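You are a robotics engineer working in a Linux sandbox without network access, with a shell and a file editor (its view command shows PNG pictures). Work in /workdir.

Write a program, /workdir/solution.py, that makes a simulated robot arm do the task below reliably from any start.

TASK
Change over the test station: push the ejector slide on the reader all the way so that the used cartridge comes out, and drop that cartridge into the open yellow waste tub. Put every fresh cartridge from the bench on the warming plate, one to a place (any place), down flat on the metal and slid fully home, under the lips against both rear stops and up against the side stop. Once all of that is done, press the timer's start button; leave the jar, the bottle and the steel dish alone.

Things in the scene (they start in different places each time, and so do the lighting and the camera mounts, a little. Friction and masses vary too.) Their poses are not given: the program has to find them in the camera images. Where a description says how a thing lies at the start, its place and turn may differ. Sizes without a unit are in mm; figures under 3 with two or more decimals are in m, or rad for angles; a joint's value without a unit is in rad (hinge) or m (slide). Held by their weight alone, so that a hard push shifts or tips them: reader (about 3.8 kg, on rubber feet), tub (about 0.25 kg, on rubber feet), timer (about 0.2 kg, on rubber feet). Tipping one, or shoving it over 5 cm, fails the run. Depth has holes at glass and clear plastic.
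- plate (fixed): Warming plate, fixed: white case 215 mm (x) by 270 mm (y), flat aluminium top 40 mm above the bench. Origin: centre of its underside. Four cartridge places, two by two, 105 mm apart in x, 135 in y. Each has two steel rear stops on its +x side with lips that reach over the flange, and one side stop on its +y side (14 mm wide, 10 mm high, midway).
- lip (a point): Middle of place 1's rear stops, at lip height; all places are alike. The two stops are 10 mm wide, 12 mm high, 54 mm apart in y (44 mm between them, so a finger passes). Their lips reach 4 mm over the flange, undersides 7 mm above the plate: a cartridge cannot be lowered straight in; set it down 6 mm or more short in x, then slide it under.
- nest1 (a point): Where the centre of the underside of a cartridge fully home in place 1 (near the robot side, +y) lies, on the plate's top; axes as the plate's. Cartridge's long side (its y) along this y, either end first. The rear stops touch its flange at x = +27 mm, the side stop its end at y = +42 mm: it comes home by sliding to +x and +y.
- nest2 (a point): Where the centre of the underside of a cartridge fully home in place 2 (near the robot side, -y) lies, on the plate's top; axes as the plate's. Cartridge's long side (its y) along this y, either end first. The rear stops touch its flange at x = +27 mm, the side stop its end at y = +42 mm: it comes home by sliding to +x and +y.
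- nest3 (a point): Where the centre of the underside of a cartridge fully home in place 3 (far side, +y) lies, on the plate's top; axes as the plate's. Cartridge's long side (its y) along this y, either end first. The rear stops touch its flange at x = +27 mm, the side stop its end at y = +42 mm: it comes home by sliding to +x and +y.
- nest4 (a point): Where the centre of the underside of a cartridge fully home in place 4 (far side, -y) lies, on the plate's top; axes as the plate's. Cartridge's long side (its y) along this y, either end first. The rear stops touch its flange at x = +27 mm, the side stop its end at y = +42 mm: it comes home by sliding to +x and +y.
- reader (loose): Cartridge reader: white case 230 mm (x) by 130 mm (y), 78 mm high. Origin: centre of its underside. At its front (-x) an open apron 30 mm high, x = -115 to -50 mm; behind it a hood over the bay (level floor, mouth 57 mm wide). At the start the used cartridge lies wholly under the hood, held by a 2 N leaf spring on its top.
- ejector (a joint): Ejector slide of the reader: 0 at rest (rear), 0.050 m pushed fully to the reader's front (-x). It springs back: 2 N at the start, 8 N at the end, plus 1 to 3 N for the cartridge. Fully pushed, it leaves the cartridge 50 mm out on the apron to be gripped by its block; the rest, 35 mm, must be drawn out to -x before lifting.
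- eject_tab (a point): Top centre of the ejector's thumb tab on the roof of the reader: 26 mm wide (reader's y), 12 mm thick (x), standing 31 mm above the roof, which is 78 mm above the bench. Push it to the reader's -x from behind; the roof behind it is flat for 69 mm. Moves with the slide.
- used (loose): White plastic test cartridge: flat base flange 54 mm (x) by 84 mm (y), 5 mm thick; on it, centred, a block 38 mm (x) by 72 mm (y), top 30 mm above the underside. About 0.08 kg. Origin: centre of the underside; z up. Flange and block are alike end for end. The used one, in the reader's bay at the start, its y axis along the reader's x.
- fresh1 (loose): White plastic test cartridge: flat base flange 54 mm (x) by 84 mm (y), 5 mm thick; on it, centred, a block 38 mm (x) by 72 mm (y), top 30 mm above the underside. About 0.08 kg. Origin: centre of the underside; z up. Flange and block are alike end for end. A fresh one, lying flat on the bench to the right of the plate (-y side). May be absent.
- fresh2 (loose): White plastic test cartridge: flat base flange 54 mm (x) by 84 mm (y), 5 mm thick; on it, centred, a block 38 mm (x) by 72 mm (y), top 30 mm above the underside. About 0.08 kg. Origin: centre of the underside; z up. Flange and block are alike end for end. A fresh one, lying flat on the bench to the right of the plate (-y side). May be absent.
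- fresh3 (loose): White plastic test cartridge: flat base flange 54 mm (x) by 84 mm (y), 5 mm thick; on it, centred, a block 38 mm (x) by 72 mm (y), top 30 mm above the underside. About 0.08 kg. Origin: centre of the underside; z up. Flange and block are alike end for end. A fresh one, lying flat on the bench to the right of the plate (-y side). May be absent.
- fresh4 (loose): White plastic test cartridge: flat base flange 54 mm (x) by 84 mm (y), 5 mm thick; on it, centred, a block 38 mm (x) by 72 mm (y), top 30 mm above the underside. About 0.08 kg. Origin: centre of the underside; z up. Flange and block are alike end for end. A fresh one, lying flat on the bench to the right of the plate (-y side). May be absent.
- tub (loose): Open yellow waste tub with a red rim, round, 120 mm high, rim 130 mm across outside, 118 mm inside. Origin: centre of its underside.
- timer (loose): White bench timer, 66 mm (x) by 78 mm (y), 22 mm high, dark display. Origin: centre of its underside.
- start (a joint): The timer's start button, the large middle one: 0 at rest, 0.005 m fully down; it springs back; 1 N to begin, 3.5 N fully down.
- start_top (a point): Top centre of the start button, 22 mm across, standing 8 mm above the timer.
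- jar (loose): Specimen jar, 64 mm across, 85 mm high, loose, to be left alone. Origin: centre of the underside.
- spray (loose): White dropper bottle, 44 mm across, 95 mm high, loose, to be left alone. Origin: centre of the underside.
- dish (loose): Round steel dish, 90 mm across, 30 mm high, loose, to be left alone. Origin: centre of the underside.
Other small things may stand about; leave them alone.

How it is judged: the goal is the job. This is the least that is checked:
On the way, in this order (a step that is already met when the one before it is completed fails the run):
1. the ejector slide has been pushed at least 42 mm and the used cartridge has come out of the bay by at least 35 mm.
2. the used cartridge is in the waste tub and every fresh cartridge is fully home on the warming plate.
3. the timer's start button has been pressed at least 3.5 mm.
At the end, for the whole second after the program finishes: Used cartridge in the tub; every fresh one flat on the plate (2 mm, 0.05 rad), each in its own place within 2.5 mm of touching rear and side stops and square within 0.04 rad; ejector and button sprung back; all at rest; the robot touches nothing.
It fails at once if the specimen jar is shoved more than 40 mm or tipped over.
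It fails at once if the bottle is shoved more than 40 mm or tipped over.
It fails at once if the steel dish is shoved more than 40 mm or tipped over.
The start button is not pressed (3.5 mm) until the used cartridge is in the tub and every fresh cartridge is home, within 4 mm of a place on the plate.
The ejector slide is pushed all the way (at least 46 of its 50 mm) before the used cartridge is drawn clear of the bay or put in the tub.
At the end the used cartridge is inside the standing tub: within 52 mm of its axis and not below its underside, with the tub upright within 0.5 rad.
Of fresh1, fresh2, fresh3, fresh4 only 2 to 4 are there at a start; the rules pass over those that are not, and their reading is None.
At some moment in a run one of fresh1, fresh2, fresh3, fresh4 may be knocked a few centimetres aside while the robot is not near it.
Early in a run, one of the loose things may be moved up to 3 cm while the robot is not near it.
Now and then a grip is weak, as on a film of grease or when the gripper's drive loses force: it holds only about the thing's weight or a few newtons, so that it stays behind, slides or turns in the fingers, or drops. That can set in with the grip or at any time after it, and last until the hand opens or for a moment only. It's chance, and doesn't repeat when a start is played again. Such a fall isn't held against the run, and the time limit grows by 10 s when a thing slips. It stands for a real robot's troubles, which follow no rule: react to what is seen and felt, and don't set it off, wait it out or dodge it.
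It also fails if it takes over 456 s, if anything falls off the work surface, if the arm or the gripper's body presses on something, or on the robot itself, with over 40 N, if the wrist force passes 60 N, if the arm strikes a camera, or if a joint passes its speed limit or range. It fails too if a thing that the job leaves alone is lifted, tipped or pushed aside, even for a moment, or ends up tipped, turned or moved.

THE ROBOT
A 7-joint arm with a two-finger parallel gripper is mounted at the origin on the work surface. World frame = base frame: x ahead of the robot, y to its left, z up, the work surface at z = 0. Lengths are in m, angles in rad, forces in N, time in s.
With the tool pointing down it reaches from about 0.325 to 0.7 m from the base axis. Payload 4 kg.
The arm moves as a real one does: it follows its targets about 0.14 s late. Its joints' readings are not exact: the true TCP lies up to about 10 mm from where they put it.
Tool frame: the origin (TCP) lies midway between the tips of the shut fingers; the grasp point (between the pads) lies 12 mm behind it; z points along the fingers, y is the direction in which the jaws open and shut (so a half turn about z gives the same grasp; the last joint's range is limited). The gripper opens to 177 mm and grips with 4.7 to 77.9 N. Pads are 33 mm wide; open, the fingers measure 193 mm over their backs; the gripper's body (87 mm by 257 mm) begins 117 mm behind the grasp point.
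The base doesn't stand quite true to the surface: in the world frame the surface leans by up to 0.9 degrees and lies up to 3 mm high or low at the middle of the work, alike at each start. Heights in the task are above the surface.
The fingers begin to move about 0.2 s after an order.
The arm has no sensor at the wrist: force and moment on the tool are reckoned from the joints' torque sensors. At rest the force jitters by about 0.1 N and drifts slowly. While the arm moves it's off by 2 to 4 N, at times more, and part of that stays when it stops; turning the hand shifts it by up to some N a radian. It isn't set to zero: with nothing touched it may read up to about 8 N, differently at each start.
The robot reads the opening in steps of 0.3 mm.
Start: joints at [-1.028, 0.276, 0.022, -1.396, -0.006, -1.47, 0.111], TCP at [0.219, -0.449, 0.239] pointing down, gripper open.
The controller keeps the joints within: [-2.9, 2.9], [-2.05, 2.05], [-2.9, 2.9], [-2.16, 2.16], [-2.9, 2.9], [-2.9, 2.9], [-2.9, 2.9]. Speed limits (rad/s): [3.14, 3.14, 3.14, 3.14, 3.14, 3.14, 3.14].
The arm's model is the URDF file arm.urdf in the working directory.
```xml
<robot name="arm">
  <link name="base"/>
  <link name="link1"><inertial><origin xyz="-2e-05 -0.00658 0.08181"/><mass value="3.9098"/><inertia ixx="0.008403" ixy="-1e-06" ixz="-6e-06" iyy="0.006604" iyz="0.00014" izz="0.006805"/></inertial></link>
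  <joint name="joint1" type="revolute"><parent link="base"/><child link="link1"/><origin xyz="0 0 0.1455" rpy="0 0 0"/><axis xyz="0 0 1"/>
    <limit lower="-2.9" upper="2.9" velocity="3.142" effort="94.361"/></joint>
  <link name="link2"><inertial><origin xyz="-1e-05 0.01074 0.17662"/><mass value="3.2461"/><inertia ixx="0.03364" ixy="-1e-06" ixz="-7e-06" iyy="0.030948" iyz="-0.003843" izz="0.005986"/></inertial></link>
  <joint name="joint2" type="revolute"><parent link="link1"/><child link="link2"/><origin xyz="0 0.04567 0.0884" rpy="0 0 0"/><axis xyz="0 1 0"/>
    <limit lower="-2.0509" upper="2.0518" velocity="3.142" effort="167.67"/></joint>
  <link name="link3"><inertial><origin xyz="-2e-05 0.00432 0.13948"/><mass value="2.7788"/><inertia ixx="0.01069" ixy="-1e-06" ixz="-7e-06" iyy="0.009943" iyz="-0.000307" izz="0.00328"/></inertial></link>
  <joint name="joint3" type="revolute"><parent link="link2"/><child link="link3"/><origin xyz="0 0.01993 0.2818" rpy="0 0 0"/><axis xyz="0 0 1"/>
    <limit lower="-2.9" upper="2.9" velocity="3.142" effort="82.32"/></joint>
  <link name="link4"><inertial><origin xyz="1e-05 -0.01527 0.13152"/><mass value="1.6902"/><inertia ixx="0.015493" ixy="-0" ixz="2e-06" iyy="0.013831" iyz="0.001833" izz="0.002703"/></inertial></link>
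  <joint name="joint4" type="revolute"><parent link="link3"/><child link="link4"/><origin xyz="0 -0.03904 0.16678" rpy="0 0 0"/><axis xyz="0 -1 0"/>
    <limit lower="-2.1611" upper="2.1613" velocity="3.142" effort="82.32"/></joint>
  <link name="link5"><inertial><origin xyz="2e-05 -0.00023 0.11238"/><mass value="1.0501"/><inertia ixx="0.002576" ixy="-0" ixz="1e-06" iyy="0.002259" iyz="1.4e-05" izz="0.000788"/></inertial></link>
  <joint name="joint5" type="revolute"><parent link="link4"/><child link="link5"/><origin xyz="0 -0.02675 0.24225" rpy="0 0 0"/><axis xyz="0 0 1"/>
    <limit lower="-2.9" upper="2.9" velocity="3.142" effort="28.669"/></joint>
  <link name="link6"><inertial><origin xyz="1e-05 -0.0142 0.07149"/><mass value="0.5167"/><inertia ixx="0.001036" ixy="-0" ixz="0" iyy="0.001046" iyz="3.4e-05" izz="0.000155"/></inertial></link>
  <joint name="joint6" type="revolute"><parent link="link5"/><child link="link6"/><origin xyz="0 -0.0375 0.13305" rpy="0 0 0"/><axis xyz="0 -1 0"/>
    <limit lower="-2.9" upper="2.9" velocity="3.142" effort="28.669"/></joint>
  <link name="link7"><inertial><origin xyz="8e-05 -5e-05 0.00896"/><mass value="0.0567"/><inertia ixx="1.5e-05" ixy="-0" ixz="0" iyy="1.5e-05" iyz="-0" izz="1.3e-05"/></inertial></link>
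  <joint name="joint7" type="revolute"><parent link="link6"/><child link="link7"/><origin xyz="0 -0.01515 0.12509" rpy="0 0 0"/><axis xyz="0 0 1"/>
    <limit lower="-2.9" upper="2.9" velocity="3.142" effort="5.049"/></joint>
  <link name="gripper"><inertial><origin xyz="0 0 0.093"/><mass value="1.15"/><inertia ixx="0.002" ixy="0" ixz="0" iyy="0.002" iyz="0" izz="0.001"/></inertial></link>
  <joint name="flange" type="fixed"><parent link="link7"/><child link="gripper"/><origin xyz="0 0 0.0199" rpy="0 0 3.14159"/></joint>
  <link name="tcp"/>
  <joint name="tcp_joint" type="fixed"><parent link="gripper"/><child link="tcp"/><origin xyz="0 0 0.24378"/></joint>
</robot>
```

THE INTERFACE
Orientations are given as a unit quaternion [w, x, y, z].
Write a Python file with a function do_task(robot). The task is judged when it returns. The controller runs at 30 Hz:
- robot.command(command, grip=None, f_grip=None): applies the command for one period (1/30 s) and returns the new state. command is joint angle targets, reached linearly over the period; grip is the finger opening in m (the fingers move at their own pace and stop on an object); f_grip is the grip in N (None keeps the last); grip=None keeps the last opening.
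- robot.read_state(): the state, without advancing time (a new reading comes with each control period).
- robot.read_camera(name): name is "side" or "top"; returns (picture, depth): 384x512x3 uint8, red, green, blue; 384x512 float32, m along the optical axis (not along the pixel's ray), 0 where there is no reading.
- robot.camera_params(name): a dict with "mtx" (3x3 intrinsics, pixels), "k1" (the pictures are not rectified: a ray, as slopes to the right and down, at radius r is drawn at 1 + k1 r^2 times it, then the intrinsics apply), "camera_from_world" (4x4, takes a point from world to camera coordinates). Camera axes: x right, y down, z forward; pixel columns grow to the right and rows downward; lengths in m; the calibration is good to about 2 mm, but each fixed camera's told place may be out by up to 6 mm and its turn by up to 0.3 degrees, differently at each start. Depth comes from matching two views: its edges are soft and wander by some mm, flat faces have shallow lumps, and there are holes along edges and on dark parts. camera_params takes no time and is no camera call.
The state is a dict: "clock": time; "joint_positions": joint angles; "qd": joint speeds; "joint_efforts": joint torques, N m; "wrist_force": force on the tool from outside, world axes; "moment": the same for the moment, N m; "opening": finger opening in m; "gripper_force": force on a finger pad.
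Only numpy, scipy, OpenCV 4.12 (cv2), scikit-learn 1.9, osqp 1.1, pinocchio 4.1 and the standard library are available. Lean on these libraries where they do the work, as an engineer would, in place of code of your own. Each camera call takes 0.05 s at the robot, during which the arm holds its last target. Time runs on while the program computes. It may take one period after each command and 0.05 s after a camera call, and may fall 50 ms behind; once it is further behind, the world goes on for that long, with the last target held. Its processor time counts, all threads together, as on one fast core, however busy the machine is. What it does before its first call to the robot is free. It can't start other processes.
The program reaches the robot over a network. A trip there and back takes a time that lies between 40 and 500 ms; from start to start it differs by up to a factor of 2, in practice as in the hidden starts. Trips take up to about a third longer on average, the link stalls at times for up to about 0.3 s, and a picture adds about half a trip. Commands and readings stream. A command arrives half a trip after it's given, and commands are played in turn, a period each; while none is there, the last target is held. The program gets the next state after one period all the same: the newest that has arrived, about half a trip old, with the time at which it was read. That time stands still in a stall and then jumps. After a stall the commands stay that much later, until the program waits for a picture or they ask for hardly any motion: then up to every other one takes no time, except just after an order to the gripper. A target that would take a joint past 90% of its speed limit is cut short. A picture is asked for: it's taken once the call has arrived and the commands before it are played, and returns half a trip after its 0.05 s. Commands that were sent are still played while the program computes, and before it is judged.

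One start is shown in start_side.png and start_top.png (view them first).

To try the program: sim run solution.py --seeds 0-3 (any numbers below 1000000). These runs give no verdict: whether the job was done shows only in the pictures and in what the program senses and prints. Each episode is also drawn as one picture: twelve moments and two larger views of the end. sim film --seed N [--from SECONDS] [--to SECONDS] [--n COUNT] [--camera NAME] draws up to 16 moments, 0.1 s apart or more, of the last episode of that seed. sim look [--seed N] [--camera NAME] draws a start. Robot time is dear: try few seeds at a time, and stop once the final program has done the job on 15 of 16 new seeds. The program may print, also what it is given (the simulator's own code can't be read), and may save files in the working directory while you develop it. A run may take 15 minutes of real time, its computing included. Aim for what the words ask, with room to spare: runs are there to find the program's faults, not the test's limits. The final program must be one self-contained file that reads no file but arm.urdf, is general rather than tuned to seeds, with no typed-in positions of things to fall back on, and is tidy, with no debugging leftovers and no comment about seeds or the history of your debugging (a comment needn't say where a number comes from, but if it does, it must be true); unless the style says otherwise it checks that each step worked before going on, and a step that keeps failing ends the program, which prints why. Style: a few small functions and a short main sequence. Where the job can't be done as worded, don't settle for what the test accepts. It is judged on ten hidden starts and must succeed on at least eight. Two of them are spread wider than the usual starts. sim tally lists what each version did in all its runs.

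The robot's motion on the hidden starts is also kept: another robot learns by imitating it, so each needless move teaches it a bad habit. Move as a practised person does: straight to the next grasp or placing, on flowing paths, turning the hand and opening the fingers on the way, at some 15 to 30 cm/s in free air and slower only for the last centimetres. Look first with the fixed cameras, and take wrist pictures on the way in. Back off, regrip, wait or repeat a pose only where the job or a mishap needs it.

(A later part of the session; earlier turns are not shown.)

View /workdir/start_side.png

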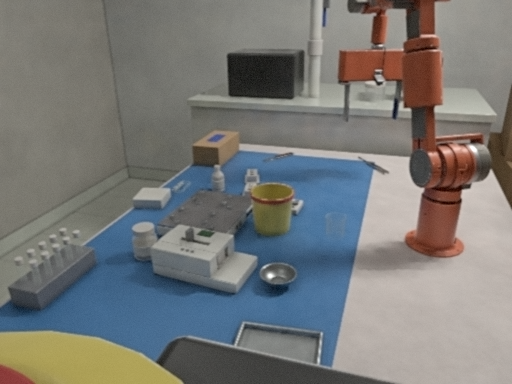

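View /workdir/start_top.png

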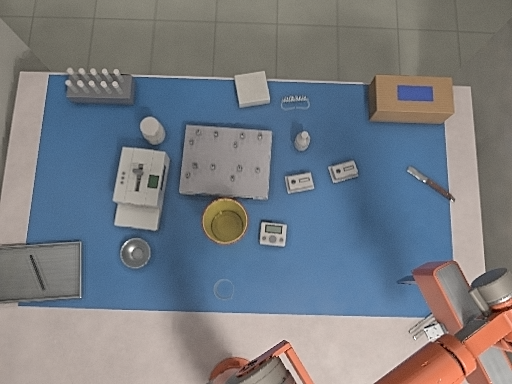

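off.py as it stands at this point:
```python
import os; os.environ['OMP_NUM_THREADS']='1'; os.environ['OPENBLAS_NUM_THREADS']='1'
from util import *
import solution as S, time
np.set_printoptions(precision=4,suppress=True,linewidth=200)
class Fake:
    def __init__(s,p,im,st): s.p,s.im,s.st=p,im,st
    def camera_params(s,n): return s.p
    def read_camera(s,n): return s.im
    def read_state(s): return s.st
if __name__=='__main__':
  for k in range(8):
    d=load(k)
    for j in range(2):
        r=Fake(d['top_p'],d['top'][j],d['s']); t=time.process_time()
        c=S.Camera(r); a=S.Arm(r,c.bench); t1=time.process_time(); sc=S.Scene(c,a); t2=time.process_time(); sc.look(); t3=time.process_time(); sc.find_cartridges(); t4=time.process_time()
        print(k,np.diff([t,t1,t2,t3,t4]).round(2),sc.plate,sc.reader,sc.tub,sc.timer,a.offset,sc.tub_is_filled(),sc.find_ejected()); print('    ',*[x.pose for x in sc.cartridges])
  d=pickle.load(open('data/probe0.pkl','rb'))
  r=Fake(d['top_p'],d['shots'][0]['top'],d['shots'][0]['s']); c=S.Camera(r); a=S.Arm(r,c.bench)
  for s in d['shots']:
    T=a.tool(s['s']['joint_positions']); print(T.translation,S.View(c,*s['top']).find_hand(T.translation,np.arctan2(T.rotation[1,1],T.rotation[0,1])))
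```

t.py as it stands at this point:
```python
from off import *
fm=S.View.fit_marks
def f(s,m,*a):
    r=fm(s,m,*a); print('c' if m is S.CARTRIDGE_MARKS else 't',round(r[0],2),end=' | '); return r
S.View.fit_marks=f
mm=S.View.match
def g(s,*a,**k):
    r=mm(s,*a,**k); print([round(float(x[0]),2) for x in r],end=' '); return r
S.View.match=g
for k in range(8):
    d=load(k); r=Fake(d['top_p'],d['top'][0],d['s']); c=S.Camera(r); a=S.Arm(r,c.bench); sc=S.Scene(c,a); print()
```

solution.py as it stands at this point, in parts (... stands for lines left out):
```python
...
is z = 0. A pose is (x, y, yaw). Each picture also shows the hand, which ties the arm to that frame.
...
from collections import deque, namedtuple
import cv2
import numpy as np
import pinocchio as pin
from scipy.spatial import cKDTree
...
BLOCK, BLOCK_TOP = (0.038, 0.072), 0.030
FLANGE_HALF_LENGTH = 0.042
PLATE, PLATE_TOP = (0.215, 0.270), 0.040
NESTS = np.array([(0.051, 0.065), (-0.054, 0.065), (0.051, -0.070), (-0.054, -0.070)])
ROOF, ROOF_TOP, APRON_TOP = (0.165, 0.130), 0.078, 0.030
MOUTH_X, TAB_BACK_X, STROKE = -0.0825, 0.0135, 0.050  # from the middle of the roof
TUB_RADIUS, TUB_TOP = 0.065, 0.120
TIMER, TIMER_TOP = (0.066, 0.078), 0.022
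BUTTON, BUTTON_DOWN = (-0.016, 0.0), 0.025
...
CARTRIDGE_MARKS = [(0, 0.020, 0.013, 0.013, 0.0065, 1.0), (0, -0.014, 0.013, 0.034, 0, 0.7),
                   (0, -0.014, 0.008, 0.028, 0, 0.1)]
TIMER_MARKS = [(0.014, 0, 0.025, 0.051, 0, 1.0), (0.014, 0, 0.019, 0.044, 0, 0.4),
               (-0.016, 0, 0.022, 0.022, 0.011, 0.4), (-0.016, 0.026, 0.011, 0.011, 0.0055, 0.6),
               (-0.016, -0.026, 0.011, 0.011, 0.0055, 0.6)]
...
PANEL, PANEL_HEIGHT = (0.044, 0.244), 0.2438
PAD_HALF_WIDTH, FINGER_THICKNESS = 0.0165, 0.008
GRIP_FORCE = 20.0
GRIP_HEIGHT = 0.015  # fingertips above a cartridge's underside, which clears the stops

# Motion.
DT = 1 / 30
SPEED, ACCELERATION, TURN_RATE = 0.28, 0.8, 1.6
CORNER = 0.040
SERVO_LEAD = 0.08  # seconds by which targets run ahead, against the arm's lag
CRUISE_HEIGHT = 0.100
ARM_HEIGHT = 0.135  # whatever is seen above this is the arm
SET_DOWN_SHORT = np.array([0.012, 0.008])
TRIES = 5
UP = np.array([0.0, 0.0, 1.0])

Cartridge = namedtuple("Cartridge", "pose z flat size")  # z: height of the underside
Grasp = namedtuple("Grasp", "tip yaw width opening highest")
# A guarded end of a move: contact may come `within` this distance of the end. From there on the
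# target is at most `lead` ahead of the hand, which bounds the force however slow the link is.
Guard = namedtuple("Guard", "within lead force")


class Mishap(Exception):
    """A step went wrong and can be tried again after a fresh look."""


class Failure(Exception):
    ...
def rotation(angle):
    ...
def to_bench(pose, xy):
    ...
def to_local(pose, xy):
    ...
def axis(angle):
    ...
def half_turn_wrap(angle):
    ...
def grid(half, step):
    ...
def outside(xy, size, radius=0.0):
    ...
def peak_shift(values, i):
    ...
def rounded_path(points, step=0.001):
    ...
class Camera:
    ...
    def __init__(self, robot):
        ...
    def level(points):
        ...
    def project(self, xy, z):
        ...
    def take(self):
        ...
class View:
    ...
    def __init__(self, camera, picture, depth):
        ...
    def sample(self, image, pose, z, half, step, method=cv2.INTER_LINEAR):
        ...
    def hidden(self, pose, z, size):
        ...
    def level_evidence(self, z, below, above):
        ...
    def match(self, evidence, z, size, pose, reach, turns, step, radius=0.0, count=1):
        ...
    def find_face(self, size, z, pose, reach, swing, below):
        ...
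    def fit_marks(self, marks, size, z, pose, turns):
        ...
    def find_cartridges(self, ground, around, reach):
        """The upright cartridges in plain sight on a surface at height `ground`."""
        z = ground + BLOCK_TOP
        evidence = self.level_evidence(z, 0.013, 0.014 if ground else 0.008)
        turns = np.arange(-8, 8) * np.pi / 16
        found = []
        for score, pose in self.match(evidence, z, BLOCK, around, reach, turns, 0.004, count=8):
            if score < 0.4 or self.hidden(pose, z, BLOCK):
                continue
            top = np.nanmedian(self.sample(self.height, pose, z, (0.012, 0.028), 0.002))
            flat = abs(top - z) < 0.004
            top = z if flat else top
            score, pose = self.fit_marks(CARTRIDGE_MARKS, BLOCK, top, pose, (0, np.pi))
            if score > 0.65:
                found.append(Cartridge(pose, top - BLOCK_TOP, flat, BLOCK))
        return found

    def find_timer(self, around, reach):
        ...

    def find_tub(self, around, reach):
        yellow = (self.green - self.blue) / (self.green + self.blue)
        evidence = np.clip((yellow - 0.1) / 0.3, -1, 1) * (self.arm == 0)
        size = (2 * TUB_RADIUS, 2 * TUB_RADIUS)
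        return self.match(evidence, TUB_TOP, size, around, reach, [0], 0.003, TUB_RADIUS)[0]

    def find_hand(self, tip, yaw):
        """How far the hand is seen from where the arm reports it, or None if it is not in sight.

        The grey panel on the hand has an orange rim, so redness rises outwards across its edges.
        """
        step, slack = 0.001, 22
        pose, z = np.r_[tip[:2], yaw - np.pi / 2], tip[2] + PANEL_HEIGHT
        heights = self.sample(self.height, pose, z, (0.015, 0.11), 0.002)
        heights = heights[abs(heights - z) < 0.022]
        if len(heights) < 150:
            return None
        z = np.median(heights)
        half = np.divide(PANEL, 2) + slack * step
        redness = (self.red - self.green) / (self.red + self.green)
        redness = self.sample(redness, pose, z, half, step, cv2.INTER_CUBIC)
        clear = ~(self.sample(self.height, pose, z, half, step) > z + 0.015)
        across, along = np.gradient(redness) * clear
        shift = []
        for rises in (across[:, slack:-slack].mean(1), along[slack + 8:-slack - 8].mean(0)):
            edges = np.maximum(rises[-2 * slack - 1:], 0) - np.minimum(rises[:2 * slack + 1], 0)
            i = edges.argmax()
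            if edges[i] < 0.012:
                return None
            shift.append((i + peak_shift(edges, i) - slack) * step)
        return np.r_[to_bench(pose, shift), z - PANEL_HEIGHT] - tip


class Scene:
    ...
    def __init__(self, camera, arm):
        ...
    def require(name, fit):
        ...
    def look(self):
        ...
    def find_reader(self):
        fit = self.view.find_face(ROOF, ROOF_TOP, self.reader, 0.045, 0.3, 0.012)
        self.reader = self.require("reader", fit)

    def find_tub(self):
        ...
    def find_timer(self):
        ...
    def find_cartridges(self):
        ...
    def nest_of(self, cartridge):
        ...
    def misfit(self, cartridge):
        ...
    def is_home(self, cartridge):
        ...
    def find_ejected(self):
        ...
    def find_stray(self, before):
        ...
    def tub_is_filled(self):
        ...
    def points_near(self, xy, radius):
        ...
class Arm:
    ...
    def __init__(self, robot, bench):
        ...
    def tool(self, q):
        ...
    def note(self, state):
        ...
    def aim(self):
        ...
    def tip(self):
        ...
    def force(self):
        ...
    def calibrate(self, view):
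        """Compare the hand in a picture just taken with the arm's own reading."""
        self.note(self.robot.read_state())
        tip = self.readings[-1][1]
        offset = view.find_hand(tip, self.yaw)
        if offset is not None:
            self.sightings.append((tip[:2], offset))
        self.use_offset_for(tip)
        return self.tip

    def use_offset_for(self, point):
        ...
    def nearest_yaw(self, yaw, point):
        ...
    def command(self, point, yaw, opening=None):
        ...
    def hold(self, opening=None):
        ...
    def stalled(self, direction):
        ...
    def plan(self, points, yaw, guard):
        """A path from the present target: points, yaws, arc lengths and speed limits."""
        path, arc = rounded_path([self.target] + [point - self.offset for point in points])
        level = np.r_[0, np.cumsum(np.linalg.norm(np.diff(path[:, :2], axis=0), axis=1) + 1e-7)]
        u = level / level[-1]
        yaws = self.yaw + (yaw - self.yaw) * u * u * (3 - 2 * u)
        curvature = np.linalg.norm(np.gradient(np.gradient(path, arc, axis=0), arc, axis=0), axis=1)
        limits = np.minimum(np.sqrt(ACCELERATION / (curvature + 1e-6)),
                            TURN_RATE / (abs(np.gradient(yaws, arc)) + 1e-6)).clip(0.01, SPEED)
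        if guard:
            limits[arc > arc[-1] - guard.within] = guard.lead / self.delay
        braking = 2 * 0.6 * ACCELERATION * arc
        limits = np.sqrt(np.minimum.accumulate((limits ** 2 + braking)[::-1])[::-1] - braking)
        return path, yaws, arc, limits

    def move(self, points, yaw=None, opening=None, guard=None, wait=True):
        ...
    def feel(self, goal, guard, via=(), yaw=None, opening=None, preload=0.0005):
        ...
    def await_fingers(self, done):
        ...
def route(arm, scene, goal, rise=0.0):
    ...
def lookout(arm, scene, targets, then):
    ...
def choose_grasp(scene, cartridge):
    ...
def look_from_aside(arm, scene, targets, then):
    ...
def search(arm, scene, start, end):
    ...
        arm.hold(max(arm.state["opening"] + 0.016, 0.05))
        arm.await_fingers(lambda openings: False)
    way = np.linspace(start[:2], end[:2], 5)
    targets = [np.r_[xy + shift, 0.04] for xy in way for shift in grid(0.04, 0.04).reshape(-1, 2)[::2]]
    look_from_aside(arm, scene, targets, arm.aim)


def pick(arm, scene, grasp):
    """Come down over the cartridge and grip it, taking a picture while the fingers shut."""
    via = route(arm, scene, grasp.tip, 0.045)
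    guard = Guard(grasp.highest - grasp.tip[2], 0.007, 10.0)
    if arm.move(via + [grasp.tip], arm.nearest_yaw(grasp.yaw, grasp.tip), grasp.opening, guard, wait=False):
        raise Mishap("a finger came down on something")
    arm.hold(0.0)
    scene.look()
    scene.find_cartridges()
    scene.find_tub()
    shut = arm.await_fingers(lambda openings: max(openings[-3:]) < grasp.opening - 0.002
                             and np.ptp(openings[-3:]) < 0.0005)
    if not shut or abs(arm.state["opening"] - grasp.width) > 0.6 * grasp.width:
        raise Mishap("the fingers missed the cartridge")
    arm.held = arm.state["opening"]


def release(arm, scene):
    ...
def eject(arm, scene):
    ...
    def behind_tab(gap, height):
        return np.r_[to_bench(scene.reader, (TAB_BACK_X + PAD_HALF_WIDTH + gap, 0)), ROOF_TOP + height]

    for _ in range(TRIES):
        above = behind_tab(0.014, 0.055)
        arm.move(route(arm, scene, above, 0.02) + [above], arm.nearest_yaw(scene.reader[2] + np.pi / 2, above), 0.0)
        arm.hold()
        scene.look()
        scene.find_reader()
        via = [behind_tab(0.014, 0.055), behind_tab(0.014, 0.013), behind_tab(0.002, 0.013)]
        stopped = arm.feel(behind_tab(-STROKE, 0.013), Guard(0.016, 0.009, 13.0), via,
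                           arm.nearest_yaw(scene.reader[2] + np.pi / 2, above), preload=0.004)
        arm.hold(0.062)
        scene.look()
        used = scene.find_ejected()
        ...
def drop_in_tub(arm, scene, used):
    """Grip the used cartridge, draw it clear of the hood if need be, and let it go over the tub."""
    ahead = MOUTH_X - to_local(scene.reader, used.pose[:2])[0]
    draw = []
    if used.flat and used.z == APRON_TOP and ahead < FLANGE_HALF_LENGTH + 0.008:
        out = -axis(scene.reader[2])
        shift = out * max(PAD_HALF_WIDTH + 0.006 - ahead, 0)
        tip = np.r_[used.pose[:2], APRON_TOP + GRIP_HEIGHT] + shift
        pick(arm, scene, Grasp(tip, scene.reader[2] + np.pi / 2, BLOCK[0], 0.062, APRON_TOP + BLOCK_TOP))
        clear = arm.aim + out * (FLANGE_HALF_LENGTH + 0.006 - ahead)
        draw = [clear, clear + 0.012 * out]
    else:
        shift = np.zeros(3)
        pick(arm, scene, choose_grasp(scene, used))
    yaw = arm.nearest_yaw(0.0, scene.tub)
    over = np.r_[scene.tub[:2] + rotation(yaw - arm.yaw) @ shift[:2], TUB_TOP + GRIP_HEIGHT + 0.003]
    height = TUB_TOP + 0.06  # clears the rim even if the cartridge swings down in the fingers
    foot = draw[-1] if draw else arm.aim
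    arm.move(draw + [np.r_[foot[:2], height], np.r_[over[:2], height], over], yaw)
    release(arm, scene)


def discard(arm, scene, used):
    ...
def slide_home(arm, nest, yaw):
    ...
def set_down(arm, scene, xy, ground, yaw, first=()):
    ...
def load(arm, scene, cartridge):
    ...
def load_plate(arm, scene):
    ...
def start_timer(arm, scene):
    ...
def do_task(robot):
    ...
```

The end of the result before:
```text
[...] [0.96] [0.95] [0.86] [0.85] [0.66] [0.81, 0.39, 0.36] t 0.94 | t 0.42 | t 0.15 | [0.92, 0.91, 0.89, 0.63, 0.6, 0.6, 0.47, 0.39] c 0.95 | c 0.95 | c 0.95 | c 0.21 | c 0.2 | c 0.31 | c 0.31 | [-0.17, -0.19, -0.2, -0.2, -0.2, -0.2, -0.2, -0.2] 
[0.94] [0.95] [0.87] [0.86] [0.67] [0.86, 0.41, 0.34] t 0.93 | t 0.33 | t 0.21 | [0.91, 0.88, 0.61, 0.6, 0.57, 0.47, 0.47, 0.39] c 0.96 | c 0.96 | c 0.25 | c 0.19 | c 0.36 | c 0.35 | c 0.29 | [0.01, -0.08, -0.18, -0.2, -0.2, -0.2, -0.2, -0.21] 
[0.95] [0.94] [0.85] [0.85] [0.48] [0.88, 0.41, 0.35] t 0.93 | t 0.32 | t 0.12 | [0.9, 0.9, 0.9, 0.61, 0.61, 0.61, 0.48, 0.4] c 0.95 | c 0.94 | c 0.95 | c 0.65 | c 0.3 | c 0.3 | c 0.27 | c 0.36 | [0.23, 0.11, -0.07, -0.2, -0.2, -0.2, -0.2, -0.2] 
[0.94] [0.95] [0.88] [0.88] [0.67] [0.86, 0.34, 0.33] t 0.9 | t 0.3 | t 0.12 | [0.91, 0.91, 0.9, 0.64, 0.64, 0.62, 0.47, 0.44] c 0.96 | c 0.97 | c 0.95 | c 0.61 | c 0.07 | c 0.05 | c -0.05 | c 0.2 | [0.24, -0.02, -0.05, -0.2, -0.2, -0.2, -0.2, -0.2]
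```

```bash
cd /workdir; sed -i 's/if score > 0.65:/if score > 0.78:/' solution.py
cat > shim.py <<'E'

# ---- test shim
import pickle as _pk, os as _os, builtins as _b
_log=dict(cmd=[],pics=[],ev=[]); _ctx={}
class _R:
    def __init__(s,r): s.r=r
    def __getattr__(s,n): return getattr(s.r,n)
    def command(s,q,g=None,f=None):
        a=_ctx['arm']
        if 'hack' in globals(): g,f=hack(a,g,f)
        st=s.r.command(q,g,f); _log['cmd'].append((st,np.array(q),a.target.copy(),a.offset.copy(),g)); return st
    def read_camera(s,n):
        im=s.r.read_camera(n); _log['pics'].append((im,s.r.read_state())); return im
def _f(x): return np.array2string(np.asarray(x,float)*1e3,precision=1,suppress_small=True)
def _t(): return '%.1f'%_ctx['r'].read_state()['clock']
def print(*a): _b.print(_t(),*a)
_ai=Arm.__init__
def _i(s,*a): _ctx['arm']=s; _ai(s,*a)
Arm.__init__=_i
_si=Scene.__init__
def _i2(s,*a): _ctx['scene']=s; _si(s,*a); print('n',s.count,'plate',_f(s.plate),'reader',_f(s.reader),'tub',_f(s.tub),'timer',_f(s.timer))
Scene.__init__=_i2
_fe=Arm.feel
def _feel(s,goal,guard,via=(),*a,**k):
    b=via[-1] if len(via) else s.aim; d=(goal-b)/np.linalg.norm(goal-b); t0=_t(); f0=s.force
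    r=_fe(s,goal,guard,via,*a,**k); print(' feel from',t0,r,'past %.1f'%((s.tip-goal)@d*1e3),_f(s.tip-goal),'dF',(s.force-f0).round(1),'op %.1f'%(s.state['opening']*1e3)); return r
Arm.feel=_feel
_ca=Arm.calibrate
def _c(s,v):
    n=len(s.sightings); r=_ca(s,v); print(' look',_f(r),_f(s.sightings[-1][1]) if len(s.sightings)>n else None); return r
Arm.calibrate=_c
_fc=Scene.find_cartridges
def _fc2(s):
    _fc(s); _b.print('      ',s.taken,*[('N%d'%s.nest_of(c)+_f(s.misfit(c))) if s.misfit(c) is not None else _f(np.r_[c.pose,c.z]) for c in s.cartridges])
Scene.find_cartridges=_fc2
_fj=Scene.find_ejected
def _fj2(s):
    c=_fj(s); print(' ejected',c and (_f(to_local(s.reader,c.pose[:2])-(MOUTH_X,0)),round(half_turn_wrap(c.pose[2]-s.reader[2]-np.pi/2),3))); return c
Scene.find_ejected=_fj2
_do=do_task
def do_task(robot):
    _ctx['r']=robot; _log['p']=robot.camera_params('top')
    try: _do(_R(robot))
    finally:
        _log['bench']=_ctx['arm'].bench.homogeneous
        k=len([f for f in _os.listdir('data') if f.startswith('run')]); _pk.dump(_log,open(f'data/run{k}.pkl','wb')); print('log',k)
E
cat > go.sh <<'E'
cat solution.py shim.py $2 > test.py; sim run test.py --seeds $1
E
sh go.sh 0-0
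```

```text
seed 0: stopped at 14.14 s: the force at the wrist passed 60 N (14.14 s, 0.12 s of it while the program computed)
  peaks (forces smoothed over 0.04 s; joint_speed as a share of its limit): {'wrist_N': 60.17, 'joint_speed': 0.27}
  printed:
           set() [ 555.  -335.7   47.5    0. ] [ 576.  -189.4  233.5    0. ] [ 457.  -384.3  436.     0. ] [ 461.8 -181.9  -70.4    0. ]
    0.4 n 4 plate [623.8  13.1 -96.3] reader [580.2 309.4  -4.1] tub [406.8 136.8   0. ] timer [ 445.   -35.1 -172.9]
    4.5  look [628.8 311.7 134.4] [4.4 4.6 1.6]
    12.1  feel from 4.5 True past 11.8 [-11.8  -2.4  -1. ] dF [10.7  0.1 -9.4] op 0.5
    12.5  look [545.6 305.8  88.5] [ 0.9  3.5 -0.2]
    12.5  ejected ('[-26.3   3.9]', np.float64(0.218))
seed 0 drawn, picture: /workdir/pics/film_11_0.png
1 run
```

View /workdir/pics/film_11_0.png

```bash
cd /workdir; cat > lg.py <<'E'
from off import *
import sys
def get(k):
    L=pickle.load(open(f'data/run{k}.pkl','rb')); r=Fake(L['p'],*L['pics'][0]); c=S.Camera(r); a=S.Arm(r,c.bench); return L,r,c,a
if __name__=='__main__':
    np.set_printoptions(precision=1)
    L,r,c,a=get(sys.argv[1]); t0,t1,n=float(sys.argv[2]),float(sys.argv[3]),int(sys.argv[4])
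    for st,q,t,o,g in L['cmd'][::n]:
        if t0<=st['clock']<=t1:
            p=a.tool(st['joint_positions']).translation
            print('%.2f'%st['clock'],(t+o)*1e3,(p+o)*1e3,st['wrist_force'],'%.1f %.1f'%(st['opening']*1e3,st['gripper_force']))
    cv2.imwrite('a.png',np.vstack([np.hstack([cv2.resize(L['pics'][min(j,len(L['pics'])-1)][0][0][90:320,50:420,::-1],None,fx=1.35,fy=1.35,interpolation=2) for j in range(i,i+4)]) for i in range(0,len(L['pics']),4)]))
E
ls data; python lg.py 0 0 15 5
```

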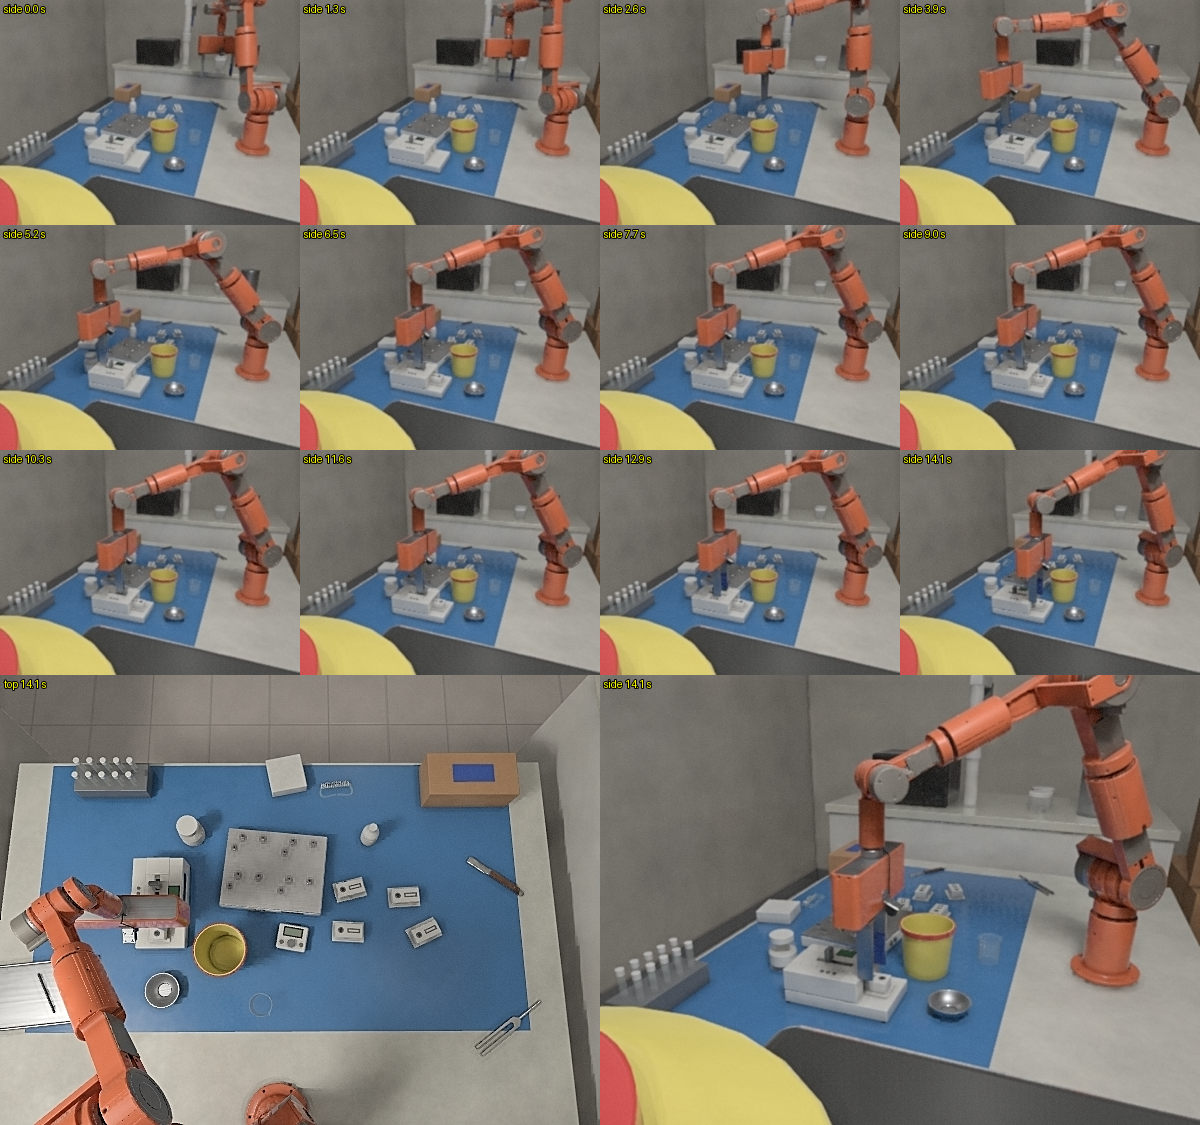

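```text
c0.pkl
c1.pkl
c2.pkl
c3.pkl
c4.pkl
c5.pkl
c6.pkl
c7.pkl
probe0.pkl
probe1.pkl
run0.pkl
0.42 [ 225.1 -447.   239.5] [ 224.6 -447.8  239.6] [ 1.8  2.  -4.7] 177.4 0.0
0.61 [ 233.3 -431.4  237.7] [ 224.6 -447.8  239.6] [ 2.1  2.  -4.7] 177.4 0.0
0.78 [ 251.7 -396.6  233.7] [ 225.1 -446.3  238.8] [ 0.4  2.  -5.4] 177.4 0.0
0.92 [ 273.4 -355.5  229. ] [ 231.8 -430.5  236.9] [ 1.1  2.  -5.4] 166.6 0.0
1.11 [ 295.  -314.4  224.3] [ 258.  -388.   232.7] [ 1.1  3.  -6.6] 129.5 0.0
1.26 [ 316.7 -273.4  219.6] [ 279.9 -349.2  228.6] [ 1.9  3.  -4.4] 99.5 0.0
1.43 [ 338.4 -232.3  214.9] [ 302.7 -305.5  223.7] [ 0.9  2.9 -4.8] 64.5 0.0
1.62 [ 360.  -191.3  210.3] [ 326.4 -259.9  218.6] [ 1.7  2.3 -4.6] 27.7 0.0
1.74 [ 381.7 -150.2  205.6] [ 342.5 -228.9  215.1] [ 2.6  3.3 -5.7] 4.8 0.0
1.95 [ 403.4 -109.1  200.9] [ 367.9 -179.4  209.5] [ 0.8  3.9 -5.9] 0.5 0.0
2.10 [425.1 -68.1 196.2] [ 384.7 -147.5  206.8] [-0.4  2.3 -5.7] 0.5 0.0
2.27 [446.7 -27.  191.5] [ 403.7 -108.1  201.5] [-1.4  2.8 -5.2] 0.5 0.0
2.41 [468.4  14.  186.8] [420.8 -73.3 196.9] [-0.8  2.5 -5.5] 0.5 0.0
2.58 [490.1  55.1 182.1] [443.5 -30.7 192.2] [ 0.4  3.6 -5.5] 0.5 0.0
2.77 [511.7  96.2 177.4] [466.9  13.3 187.2] [-1.3  3.2 -5.8] 0.5 0.0
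2.89 [533.4 137.2 172.7] [484.1  43.5 183.8] [-0.9  2.7 -5.3] 0.5 0.0
3.08 [555.1 178.3 168. ] [508.3  87.  178.7] [-1.5  2.1 -5.5] 0.5 0.0
3.23 [576.8 219.4 163.3] [527.9 124.  174.6] [-1.7  1.5 -3.6] 0.5 0.0
3.41 [598.2 260.  158.6] [552.  169.4 169.6] [-2.6  2.1 -6.1] 0.5 0.0
3.61 [615.  291.8 153.9] [577.8 220.4 164.1] [-2.2  1.1 -6.8] 0.5 0.0
3.77 [623.8 308.5 143.5] [598.3 259.4 159.7] [-1.6  0.7 -4.8] 0.5 0.0
3.92 [624.2 309.3 134.2] [613.3 293.3 154.7] [-2.9  2.3 -4.8] 0.5 0.0
4.53 [628.1 313.3 134.3] [628.5 312.  134.2] [-1.9  1.4 -4.3] 0.5 0.0
4.69 [624.8 310.  123.2] [628.4 313.2 134.3] [-2.5  1.9 -5. ] 0.5 0.0
4.87 [623.6 309.7  98.8] [628.6 313.3 132.7] [-2.3  1.4 -4.8] 0.5 0.0
5.03 [615.4 309.6  91. ] [625.9 310.2 120.6] [-1.   1.6 -3.8] 0.5 0.0
5.20 [589.4 309.4  91. ] [624.3 310.2 100.4] [-1.8  1.9 -6. ] 0.5 0.0
5.38 [567.  309.3  91. ] [613.6 309.3  88.1] [ 0.7  2.5 -4.1] 0.5 1.3
5.50 [558.9 309.2  91. ] [598.7 309.3  88.4] [  6.1   3.9 -12.6] 0.5 3.7
5.71 [555.2 309.2  91. ] [570.6 309.2  89.1] [  8.4   3.3 -13.5] 0.5 4.6
5.85 [551.9 309.2  91. ] [563.9 309.2  89.2] [  8.3   5.3 -13.8] 0.5 5.4
6.00 [551.6 309.2  91. ] [561.3 308.5  89.2] [  8.5   4.7 -12.8] 0.5 4.8
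6.21 [549.8 309.2  91. ] [557.6 307.9  89.1] [  8.4   3.1 -13. ] 0.5 4.6
6.37 [548.3 309.2  91. ] [557.3 307.8  89.2] [  9.3   3.6 -14.6] 0.5 5.0
6.53 [548.1 309.1  91. ] [556.6 307.7  89.2] [  9.7   3.1 -13.8] 0.5 5.3
6.71 [545.7 309.1  91. ] [554.2 307.4  89.2] [  7.9   4.  -12.9] 0.5 4.7
6.86 [545.1 309.1  91. ] [554.1 307.4  89.2] [  8.2   4.3 -13.9] 0.5 5.0
7.04 [544.6 309.1  91. ] [552.  307.2  89.2] [  7.2   2.5 -13. ] 0.5 4.7
7.17 [544.6 309.1  91. ] [551.  307.1  89.2] [  7.3   3.5 -12.5] 0.5 4.7
7.36 [544.6 309.1  91. ] [551.  307.1  89.2] [  8.4   3.3 -13.4] 0.5 5.1
7.53 [544.6 309.1  91. ] [550.9 307.1  89.2] [  9.1   3.4 -13.8] 0.5 5.1
7.71 [544.6 309.1  91. ] [550.5 307.1  89.2] [  8.8   3.5 -14.9] 0.5 4.9
7.86 [544.6 309.1  91. ] [550.3 307.1  89.3] [  8.1   2.8 -13. ] 0.5 4.5
8.04 [544.6 309.1  91. ] [550.2 307.1  89.4] [  9.4   3.7 -14.6] 0.5 5.1
8.21 [544.6 309.1  91. ] [549.9 307.1  89.5] [  7.6   2.8 -12.1] 0.5 4.3
8.36 [544.6 309.1  91. ] [549.9 307.   89.5] [  8.3   2.9 -13.4] 0.5 4.7
8.53 [544.6 309.1  91. ] [549.8 307.   89.5] [  9.3   3.6 -14.5] 0.5 5.2
8.65 [544.6 309.1  91. ] [549.6 307.   89.6] [  6.9   2.1 -12.3] 0.5 4.1
8.85 [544.6 309.1  91. ] [549.5 307.   89.6] [  7.8   2.8 -13.3] 0.5 4.6
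9.03 [544.6 309.1  91. ] [549.5 307.   89.7] [  8.2   2.9 -14.1] 0.5 4.9
9.21 [544.6 309.1  91. ] [549.2 306.9  89.7] [  6.7   2.  -12.6] 0.5 4.3
9.38 [544.6 309.1  91. ] [549.2 306.9  89.8] [  7.1   2.3 -12.1] 0.5 4.3
9.54 [544.6 309.1  91. ] [549.2 306.9  89.8] [  7.5   2.3 -12.9] 0.5 4.6
9.70 [544.6 309.1  91. ] [549.1 306.9  89.8] [  7.8   2.3 -13.3] 0.5 4.8
9.88 [544.6 309.1  91. ] [549.1 306.9  89.8] [  8.3   2.5 -13.8] 0.5 5.0
10.00 [544.6 309.1  91. ] [549.1 306.9  89.8] [  8.5   2.3 -14. ] 0.5 5.1
10.17 [544.6 309.1  91. ] [548.9 306.9  89.9] [  6.9   2.2 -11.3] 0.5 4.1
10.36 [544.6 309.1  91. ] [548.9 306.9  89.9] [  7.4   2.  -11.5] 0.5 4.3
10.53 [544.6 309.1  91. ] [548.9 306.9  89.9] [  7.7   2.4 -12.1] 0.5 4.4
10.70 [544.6 309.1  91. ] [548.9 306.9  89.9] [  8.    2.6 -12.3] 0.5 4.5
10.85 [544.6 309.1  91. ] [548.8 306.8  89.9] [  8.    2.7 -12.4] 0.5 4.6
11.03 [544.6 309.1  91. ] [548.8 306.8  89.9] [  8.2   2.8 -12.7] 0.5 4.7
11.18 [544.6 309.1  91. ] [548.8 306.8  89.9] [  8.4   2.8 -13.1] 0.5 4.8
11.36 [544.6 309.1  91. ] [548.8 306.8  89.9] [  8.3   2.9 -13.4] 0.5 4.9
11.53 [544.6 309.1  91. ] [548.8 306.8  89.9] [  8.5   3.  -13.4] 0.5 4.9
11.68 [544.6 309.1  91. ] [548.8 306.8  90. ] [  8.6   2.9 -13.8] 0.5 5.0
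11.85 [544.6 309.1  91. ] [548.8 306.8  90. ] [  8.8   3.1 -13.9] 0.5 5.1
12.04 [544.6 309.1  91. ] [548.8 306.8  90. ] [  9.1   3.1 -14.1] 0.5 5.1
12.58 [541.8 308.1  89.5] [546.7 305.2  89.4] [ 6.5  1.9 -6.2] 9.8 3.7
12.72 [541.8 308.1  89.5] [548.6 299.1  90.1] [ 5.5 -0.9 -7.5] 35.0 3.5
12.92 [540.3 307.6  95.8] [540.5 309.7  88.5] [-3.   1.1 -5.7] 61.2 0.0
13.08 [522.2 300.3  99.8] [541.7 308.1  89.1] [-0.7  1.8 -4.2] 62.0 0.0
13.27 [493.  292.4 100. ] [538.4 307.9  96.5] [ 0.3  1.5 -5.5] 62.0 0.0
13.39 [478.  302.2  99.5] [521.9 301.8  99.7] [-1.2  2.  -4.6] 62.0 0.0
13.57 [472.6 310.9  84.6] [490.3 293.8 101.2] [-2.7 -0.2 -5. ] 62.0 0.0
13.76 [471.7 312.5  64.5] [475.7 306.9  98.9] [-1.5  1.9 -6.8] 62.0 0.0
13.91 [471.7 312.5  58.3] [473.3 312.7  88.7] [-2.1  1.2 -3.8] 62.0 0.0
```

```bash
cd /workdir; cat > t.py <<'E'
from lg import *
L,r,c,a=get(0); sc=S.Scene(c,a); R=sc.reader.copy(); out=[];o2=[]
for im,st in L['pics']:
    v=S.View(c,*im); print(v.find_face(S.ROOF,S.ROOF_TOP,R,.045,.3,.012))
    out.append(v.sample(im[0],R,.06,(.2,.1),.0005,2)[::-1,::-1,::-1])
    h=v.sample(v.height,R,.06,(.2,.1),.0005,0)[::-1,::-1]; out.append(cv2.applyColorMap(np.clip(np.nan_to_num(h)/.12*255,0,255).astype(np.uint8),cv2.COLORMAP_TURBO))
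cv2.imwrite('a.png',np.hstack(out))
E
python t.py; sim film --seed 0 --from 5 --to 14.1 --n 12
```

View /workdir/a.png

```text
(np.float32(0.8676074), array([ 0.5802,  0.3094, -0.0048]))
(np.float32(0.6831592), array([0.5806, 0.3094, 0.007 ]))
(np.float32(0.32073113), array([ 0.5672,  0.305 , -0.0179]))
picture: /workdir/pics/part_0_0.png
```

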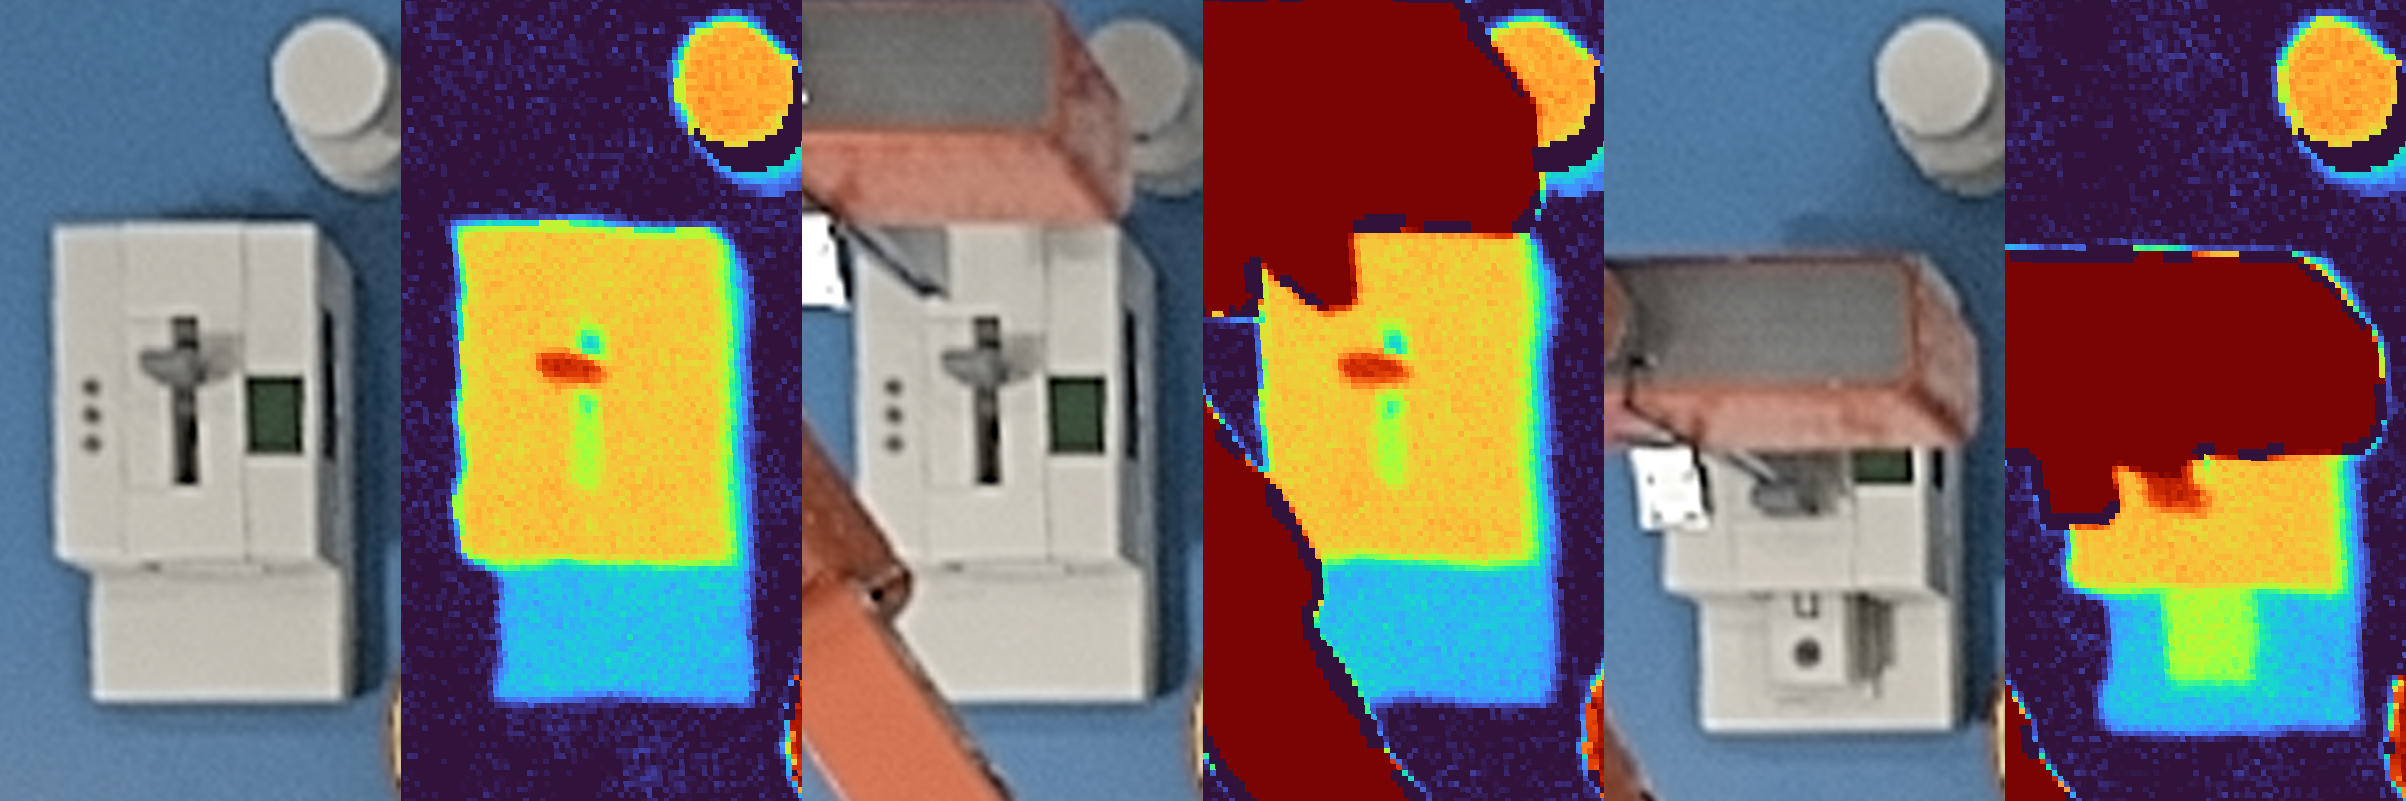

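```bash
cd /workdir; cat > ed.py <<'E'
def edit(*pairs):
    s=open('solution.py').read()
    for a,b in pairs:
        assert s.count(a)==1,(s.count(a),a)
        s=s.replace(a,b)
    open('solution.py','w').write(s)
E
python - <<'E'
from ed import edit
edit(
("SERVO_LEAD = 0.08","SERVO_LEAD = 0.06"),
('''Guard = namedtuple("Guard", "within lead force")''','''Guard = namedtuple("Guard", "within lead force approach", defaults=[SPEED])'''),
('''            limits[arc > arc[-1] - guard.within] = guard.lead / self.delay
''','''            limits[arc > arc[-1] - 0.055] = limits[arc > arc[-1] - 0.055].clip(0, guard.approach)
            limits[arc > arc[-1] - guard.within] = guard.lead / self.delay
'''),
('''        self.note(self.robot.read_state())
        tip = self.readings[-1][1]
        offset = view.find_hand(tip, self.yaw)
''','''        asked = self.state["clock"]
        self.note(self.robot.read_state())
        self.delay += 0.5 * (np.clip(self.state["clock"] - asked, 0.2, 0.7) - self.delay)
        tool = self.tool(self.state["joint_positions"])
        tip = tool.translation
        offset = view.find_hand(tool.act(-PANEL_HEIGHT * UP), np.arctan2(*tool.rotation[1::-1, 1]))
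'''),
("def find_hand(self, tip, yaw):","def find_hand(self, panel, yaw):"),
("pose, z = np.r_[tip[:2], yaw - np.pi / 2], tip[2] + PANEL_HEIGHT","pose, z = np.r_[panel[:2], yaw - np.pi / 2], panel[2]"),
("z - PANEL_HEIGHT] - tip","z] - panel"),
('''        fit = self.view.find_face(ROOF, ROOF_TOP, self.reader, 0.045, 0.3, 0.012)
        self.reader = self.require("reader", fit)
''','''        score, pose = self.view.find_face(ROOF, ROOF_TOP, self.reader, 0.045, 0.3, 0.012)
        if score > 0.2:
            self.reader = pose
'''),
('''        via = [behind_tab(0.014, 0.055), behind_tab(0.014, 0.013), behind_tab(0.002, 0.013)]
        stopped = arm.feel(behind_tab(-STROKE, 0.013), Guard(0.016, 0.009, 13.0), via,
                           arm.nearest_yaw(scene.reader[2] + np.pi / 2, above), preload=0.004)
        arm.hold(0.062)
        scene.look()
''','''        # The push slopes down: the finger's friction then presses the reader onto its feet.
        via = [behind_tab(0.014, 0.055), behind_tab(0.014, 0.019), behind_tab(0.002, 0.018)]
        stopped = arm.feel(behind_tab(-STROKE, 0.013), Guard(0.006, 0.009, 6.0, 0.06), via,
                           arm.nearest_yaw(scene.reader[2] + np.pi / 2, above), preload=0.004)
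        arm.hold(0.062)
        scene.look()
        scene.find_reader()
'''),
("def pick(arm, scene, grasp):","def pick(arm, scene, grasp, via=None):"),
("    via = route(arm, scene, grasp.tip, 0.045)\n","    via = via or route(arm, scene, grasp.tip, 0.045)\n"),
('''        pick(arm, scene, Grasp(tip, scene.reader[2] + np.pi / 2, BLOCK[0], 0.062, APRON_TOP + BLOCK_TOP))
''','''        over_roof = outside(to_local(scene.reader, arm.aim[:2]), ROOF) < 0 and arm.aim[2] < ROOF_TOP + 0.02
        pick(arm, scene, Grasp(tip, scene.reader[2] + np.pi / 2, BLOCK[0], 0.062, APRON_TOP + BLOCK_TOP),
             [np.r_[tip[:2], CRUISE_HEIGHT]] if over_roof else None)
'''),
)
E
sh go.sh 0-0
```

```text
seed 0: stopped at 456.01 s: out of time (456.01 s, 0.31 s of it while the program computed)
  peaks (forces smoothed over 0.04 s; joint_speed as a share of its limit): {'wrist_N': 20.06, 'joint_speed': 0.67}
  printed:
           set() [ 555.  -335.7   47.5    0. ] [ 576.  -189.4  233.5    0. ] [ 457.  -384.3  436.     0. ] [ 461.8 -181.9  -70.4    0. ]
    0.3 n 4 plate [623.8  13.1 -96.3] reader [580.2 309.4  -4.1] tub [406.8 136.8   0. ] timer [ 445.   -35.1 -172.9]
    4.5  look [628.5 311.8 133.7] [4.1 3.6 0.3]
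    6.5  feel from 4.5 True past -3.4 [ 3.1 -0.9  3.2] dF [12.9  0.9  3.5] op 0.5
    6.9  look [561.6 307.5  93.9] [ 1.8  2.5 -0.2]
    6.9  ejected ('[-12.3   2.7]', np.float64(0.158))
    9.4  look [476.7 312.9  46.2] [2.9 1.7 1.1]
           set() [ 575.9 -189.3  233.8    0. ] [ 555.  -335.7   45.3    0. ] [ 461.8 -181.9  -69.8    0. ] [ 456.9 -384.3  435.6    0. ]
    12.6  look [407.4 149.1 138.8] [3.5 3.5 2.1]
           set() [ 555.1 -335.7   47.5    0. ] [ 576.  -189.3  234.3    0. ] [ 457.  -384.3  437.8    0. ] [ 461.8 -181.7  -68.5    0. ]
    16.6  look [ 578.  -184.4   13.2] [ 5.2  8.  -0.6]
           set() [ 555.1 -335.7   47.3    0. ] [ 457.  -384.4  435.3    0. ]
    19.7  feel from 16.9 True past 0.8 [ 0.4 -0.8 -0.8] dF [0.4 1.3 5.3] op 71.8
    21.0  feel from 19.7 True past 3.1 [ 3.  -0.8  0.6] dF [-4.6 -1.   6.1] op 71.8
    23.4  feel from 21.0 True past -5.9 [-1.4 -5.8  1. ] dF [ 3.6 -2.  -4.3] op 71.8
    23.9  look [685.7  70.8  53.8] [ 5.8  8.3 -0.1]
           set() [ 555.  -335.8   44.8    0. ] [ 457.  -384.2  437.8    0. ] [ 461.8 -181.9  -68.     0. ]
    28.1  look [ 462.7 -183.6   15.7] [6.2 6.1 0.2]
           {0} [ 555.1 -335.6   45.3    0. ] [ 456.9 -384.3  437.7    0. ] N0[ -1.6   0.9 -12.5]
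    31.0  feel from 28.3 True past -0.7 [ 1.  -0.8  0.7] dF [ 0.2 -0.4  5.2] op 37.8
    32.1  feel from 31.0 True past 0.3 [ 0.2 -0.9  0.7] dF [-4.9  0.   7.8] op 38.1
    35.2  feel from 32.1 True past -0.9 [-1.1 -0.8  0.7] dF [ 2.5 -1.7 -2.9] op 37.8
    35.6  look [574.3  81.   55.3] [ 2.4  5.1 -0.3]
           {0} [ 555.1 -335.8   43.9    0. ] [ 456.9 -384.3  434.6    0. ]
    39.6  look [ 554.9 -336.2   15.1] None
           {0, 1} N0[ -1.6   0.9 -12. ] N1[ -1.5   0.6 -12.3]
    42.4  feel from 39.8 True past 0.3 [ 0.7 -0.8 -0.3] dF [-0.2 -1.2  2.9] op 38.1
    43.0  feel from 42.4 True past -1.6 [-1.7 -0.6  0.7] dF [-4.8  1.   6.2] op 38.1
    46.8  feel from 43.0 True past -3.6 [-1.4 -3.5  0.4] dF [ 3.  -3.8  1.6] op 37.8
    47.2  look [665.6 -65.2  54.5] [ 4.7  7.  -0.3]
           {0, 1} [ 457.  -384.3  434.4    0. ]
    51.2  look [ 458.9 -384.8   14.6] [ 7.5  6.3 -0.5]
           {0, 1, 2} N0[ -1.6   0.9 -11.5] N2[ -2.   -2.8 -11.1] N1[ -1.5   0.6 -12.7]
    54.2  feel from 51.4 True past 0.7 [ 0.4  0.5 -0.7] dF [ 1.4 -0.6  4. ] op 38.1
    54.9  feel from 54.2 True past -2.0 [-2.1 -0.4  0.4] dF [-7.3  1.6 10.5] op 37.8
    58.5  feel from 54.9 True past -6.1 [-1.6 -6.   0.2] dF [ 4.5 -4.5 -3. ] op 37.8
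    58.9  look [560.8 -57.5  54.1] [4.6 6.4 0.1]
           {0, 1, 2}
    60.9  look [357.6   8.7 100.9] [ 7.5 21.4  1.6]
           {0, 1, 2, 3} N0[-42.3   1.7 -17.1] N1[ -1.5   0.6 -11.8] N2[ -2.   -2.7 -10. ] N3[ -1.8  -3.9 -10.6]
    64.1  look [637.5  77.4  55.1] [ 2.4  5.  -0. ]
           {0, 1, 2, 3} N3[ -1.7  -3.8 -13. ] N2[-2.  -2.7 -7.3]
    66.3  feel from 64.4 True past -0.3 [ 0.1 -0.8  0.3] dF [-1.9 -1.2 -0.2] op 38.1
    67.1  feel from 66.3 True past -0.7 [-0.6  1.5  0.5] dF [-4.6  0.8  5.3] op 38.1
    70.1  feel from 67.1 True past 0.3 [-1.   0.4  0.6] dF [ 3.4 -2.3 -3.4] op 37.8
    70.5  look [679.6  72.7  55.2] [ 2.5  5.2 -0.4]
           {1, 2, 3} N3[ -1.8  -3.9 -10.5] N2[-1.9 -2.5 -3.9]
    73.2  look [665.8 -65.3  55.4] [4.8 3.5 0.4]
           {0, 1, 2, 3}
    74.2  feel from 73.5 True past -1.6 [-1.6 -0.   0.2] dF [-10.1   1.1  12.6] op 37.8
seed 0 drawn, picture: /workdir/pics/film_12_0.png
1 run
```

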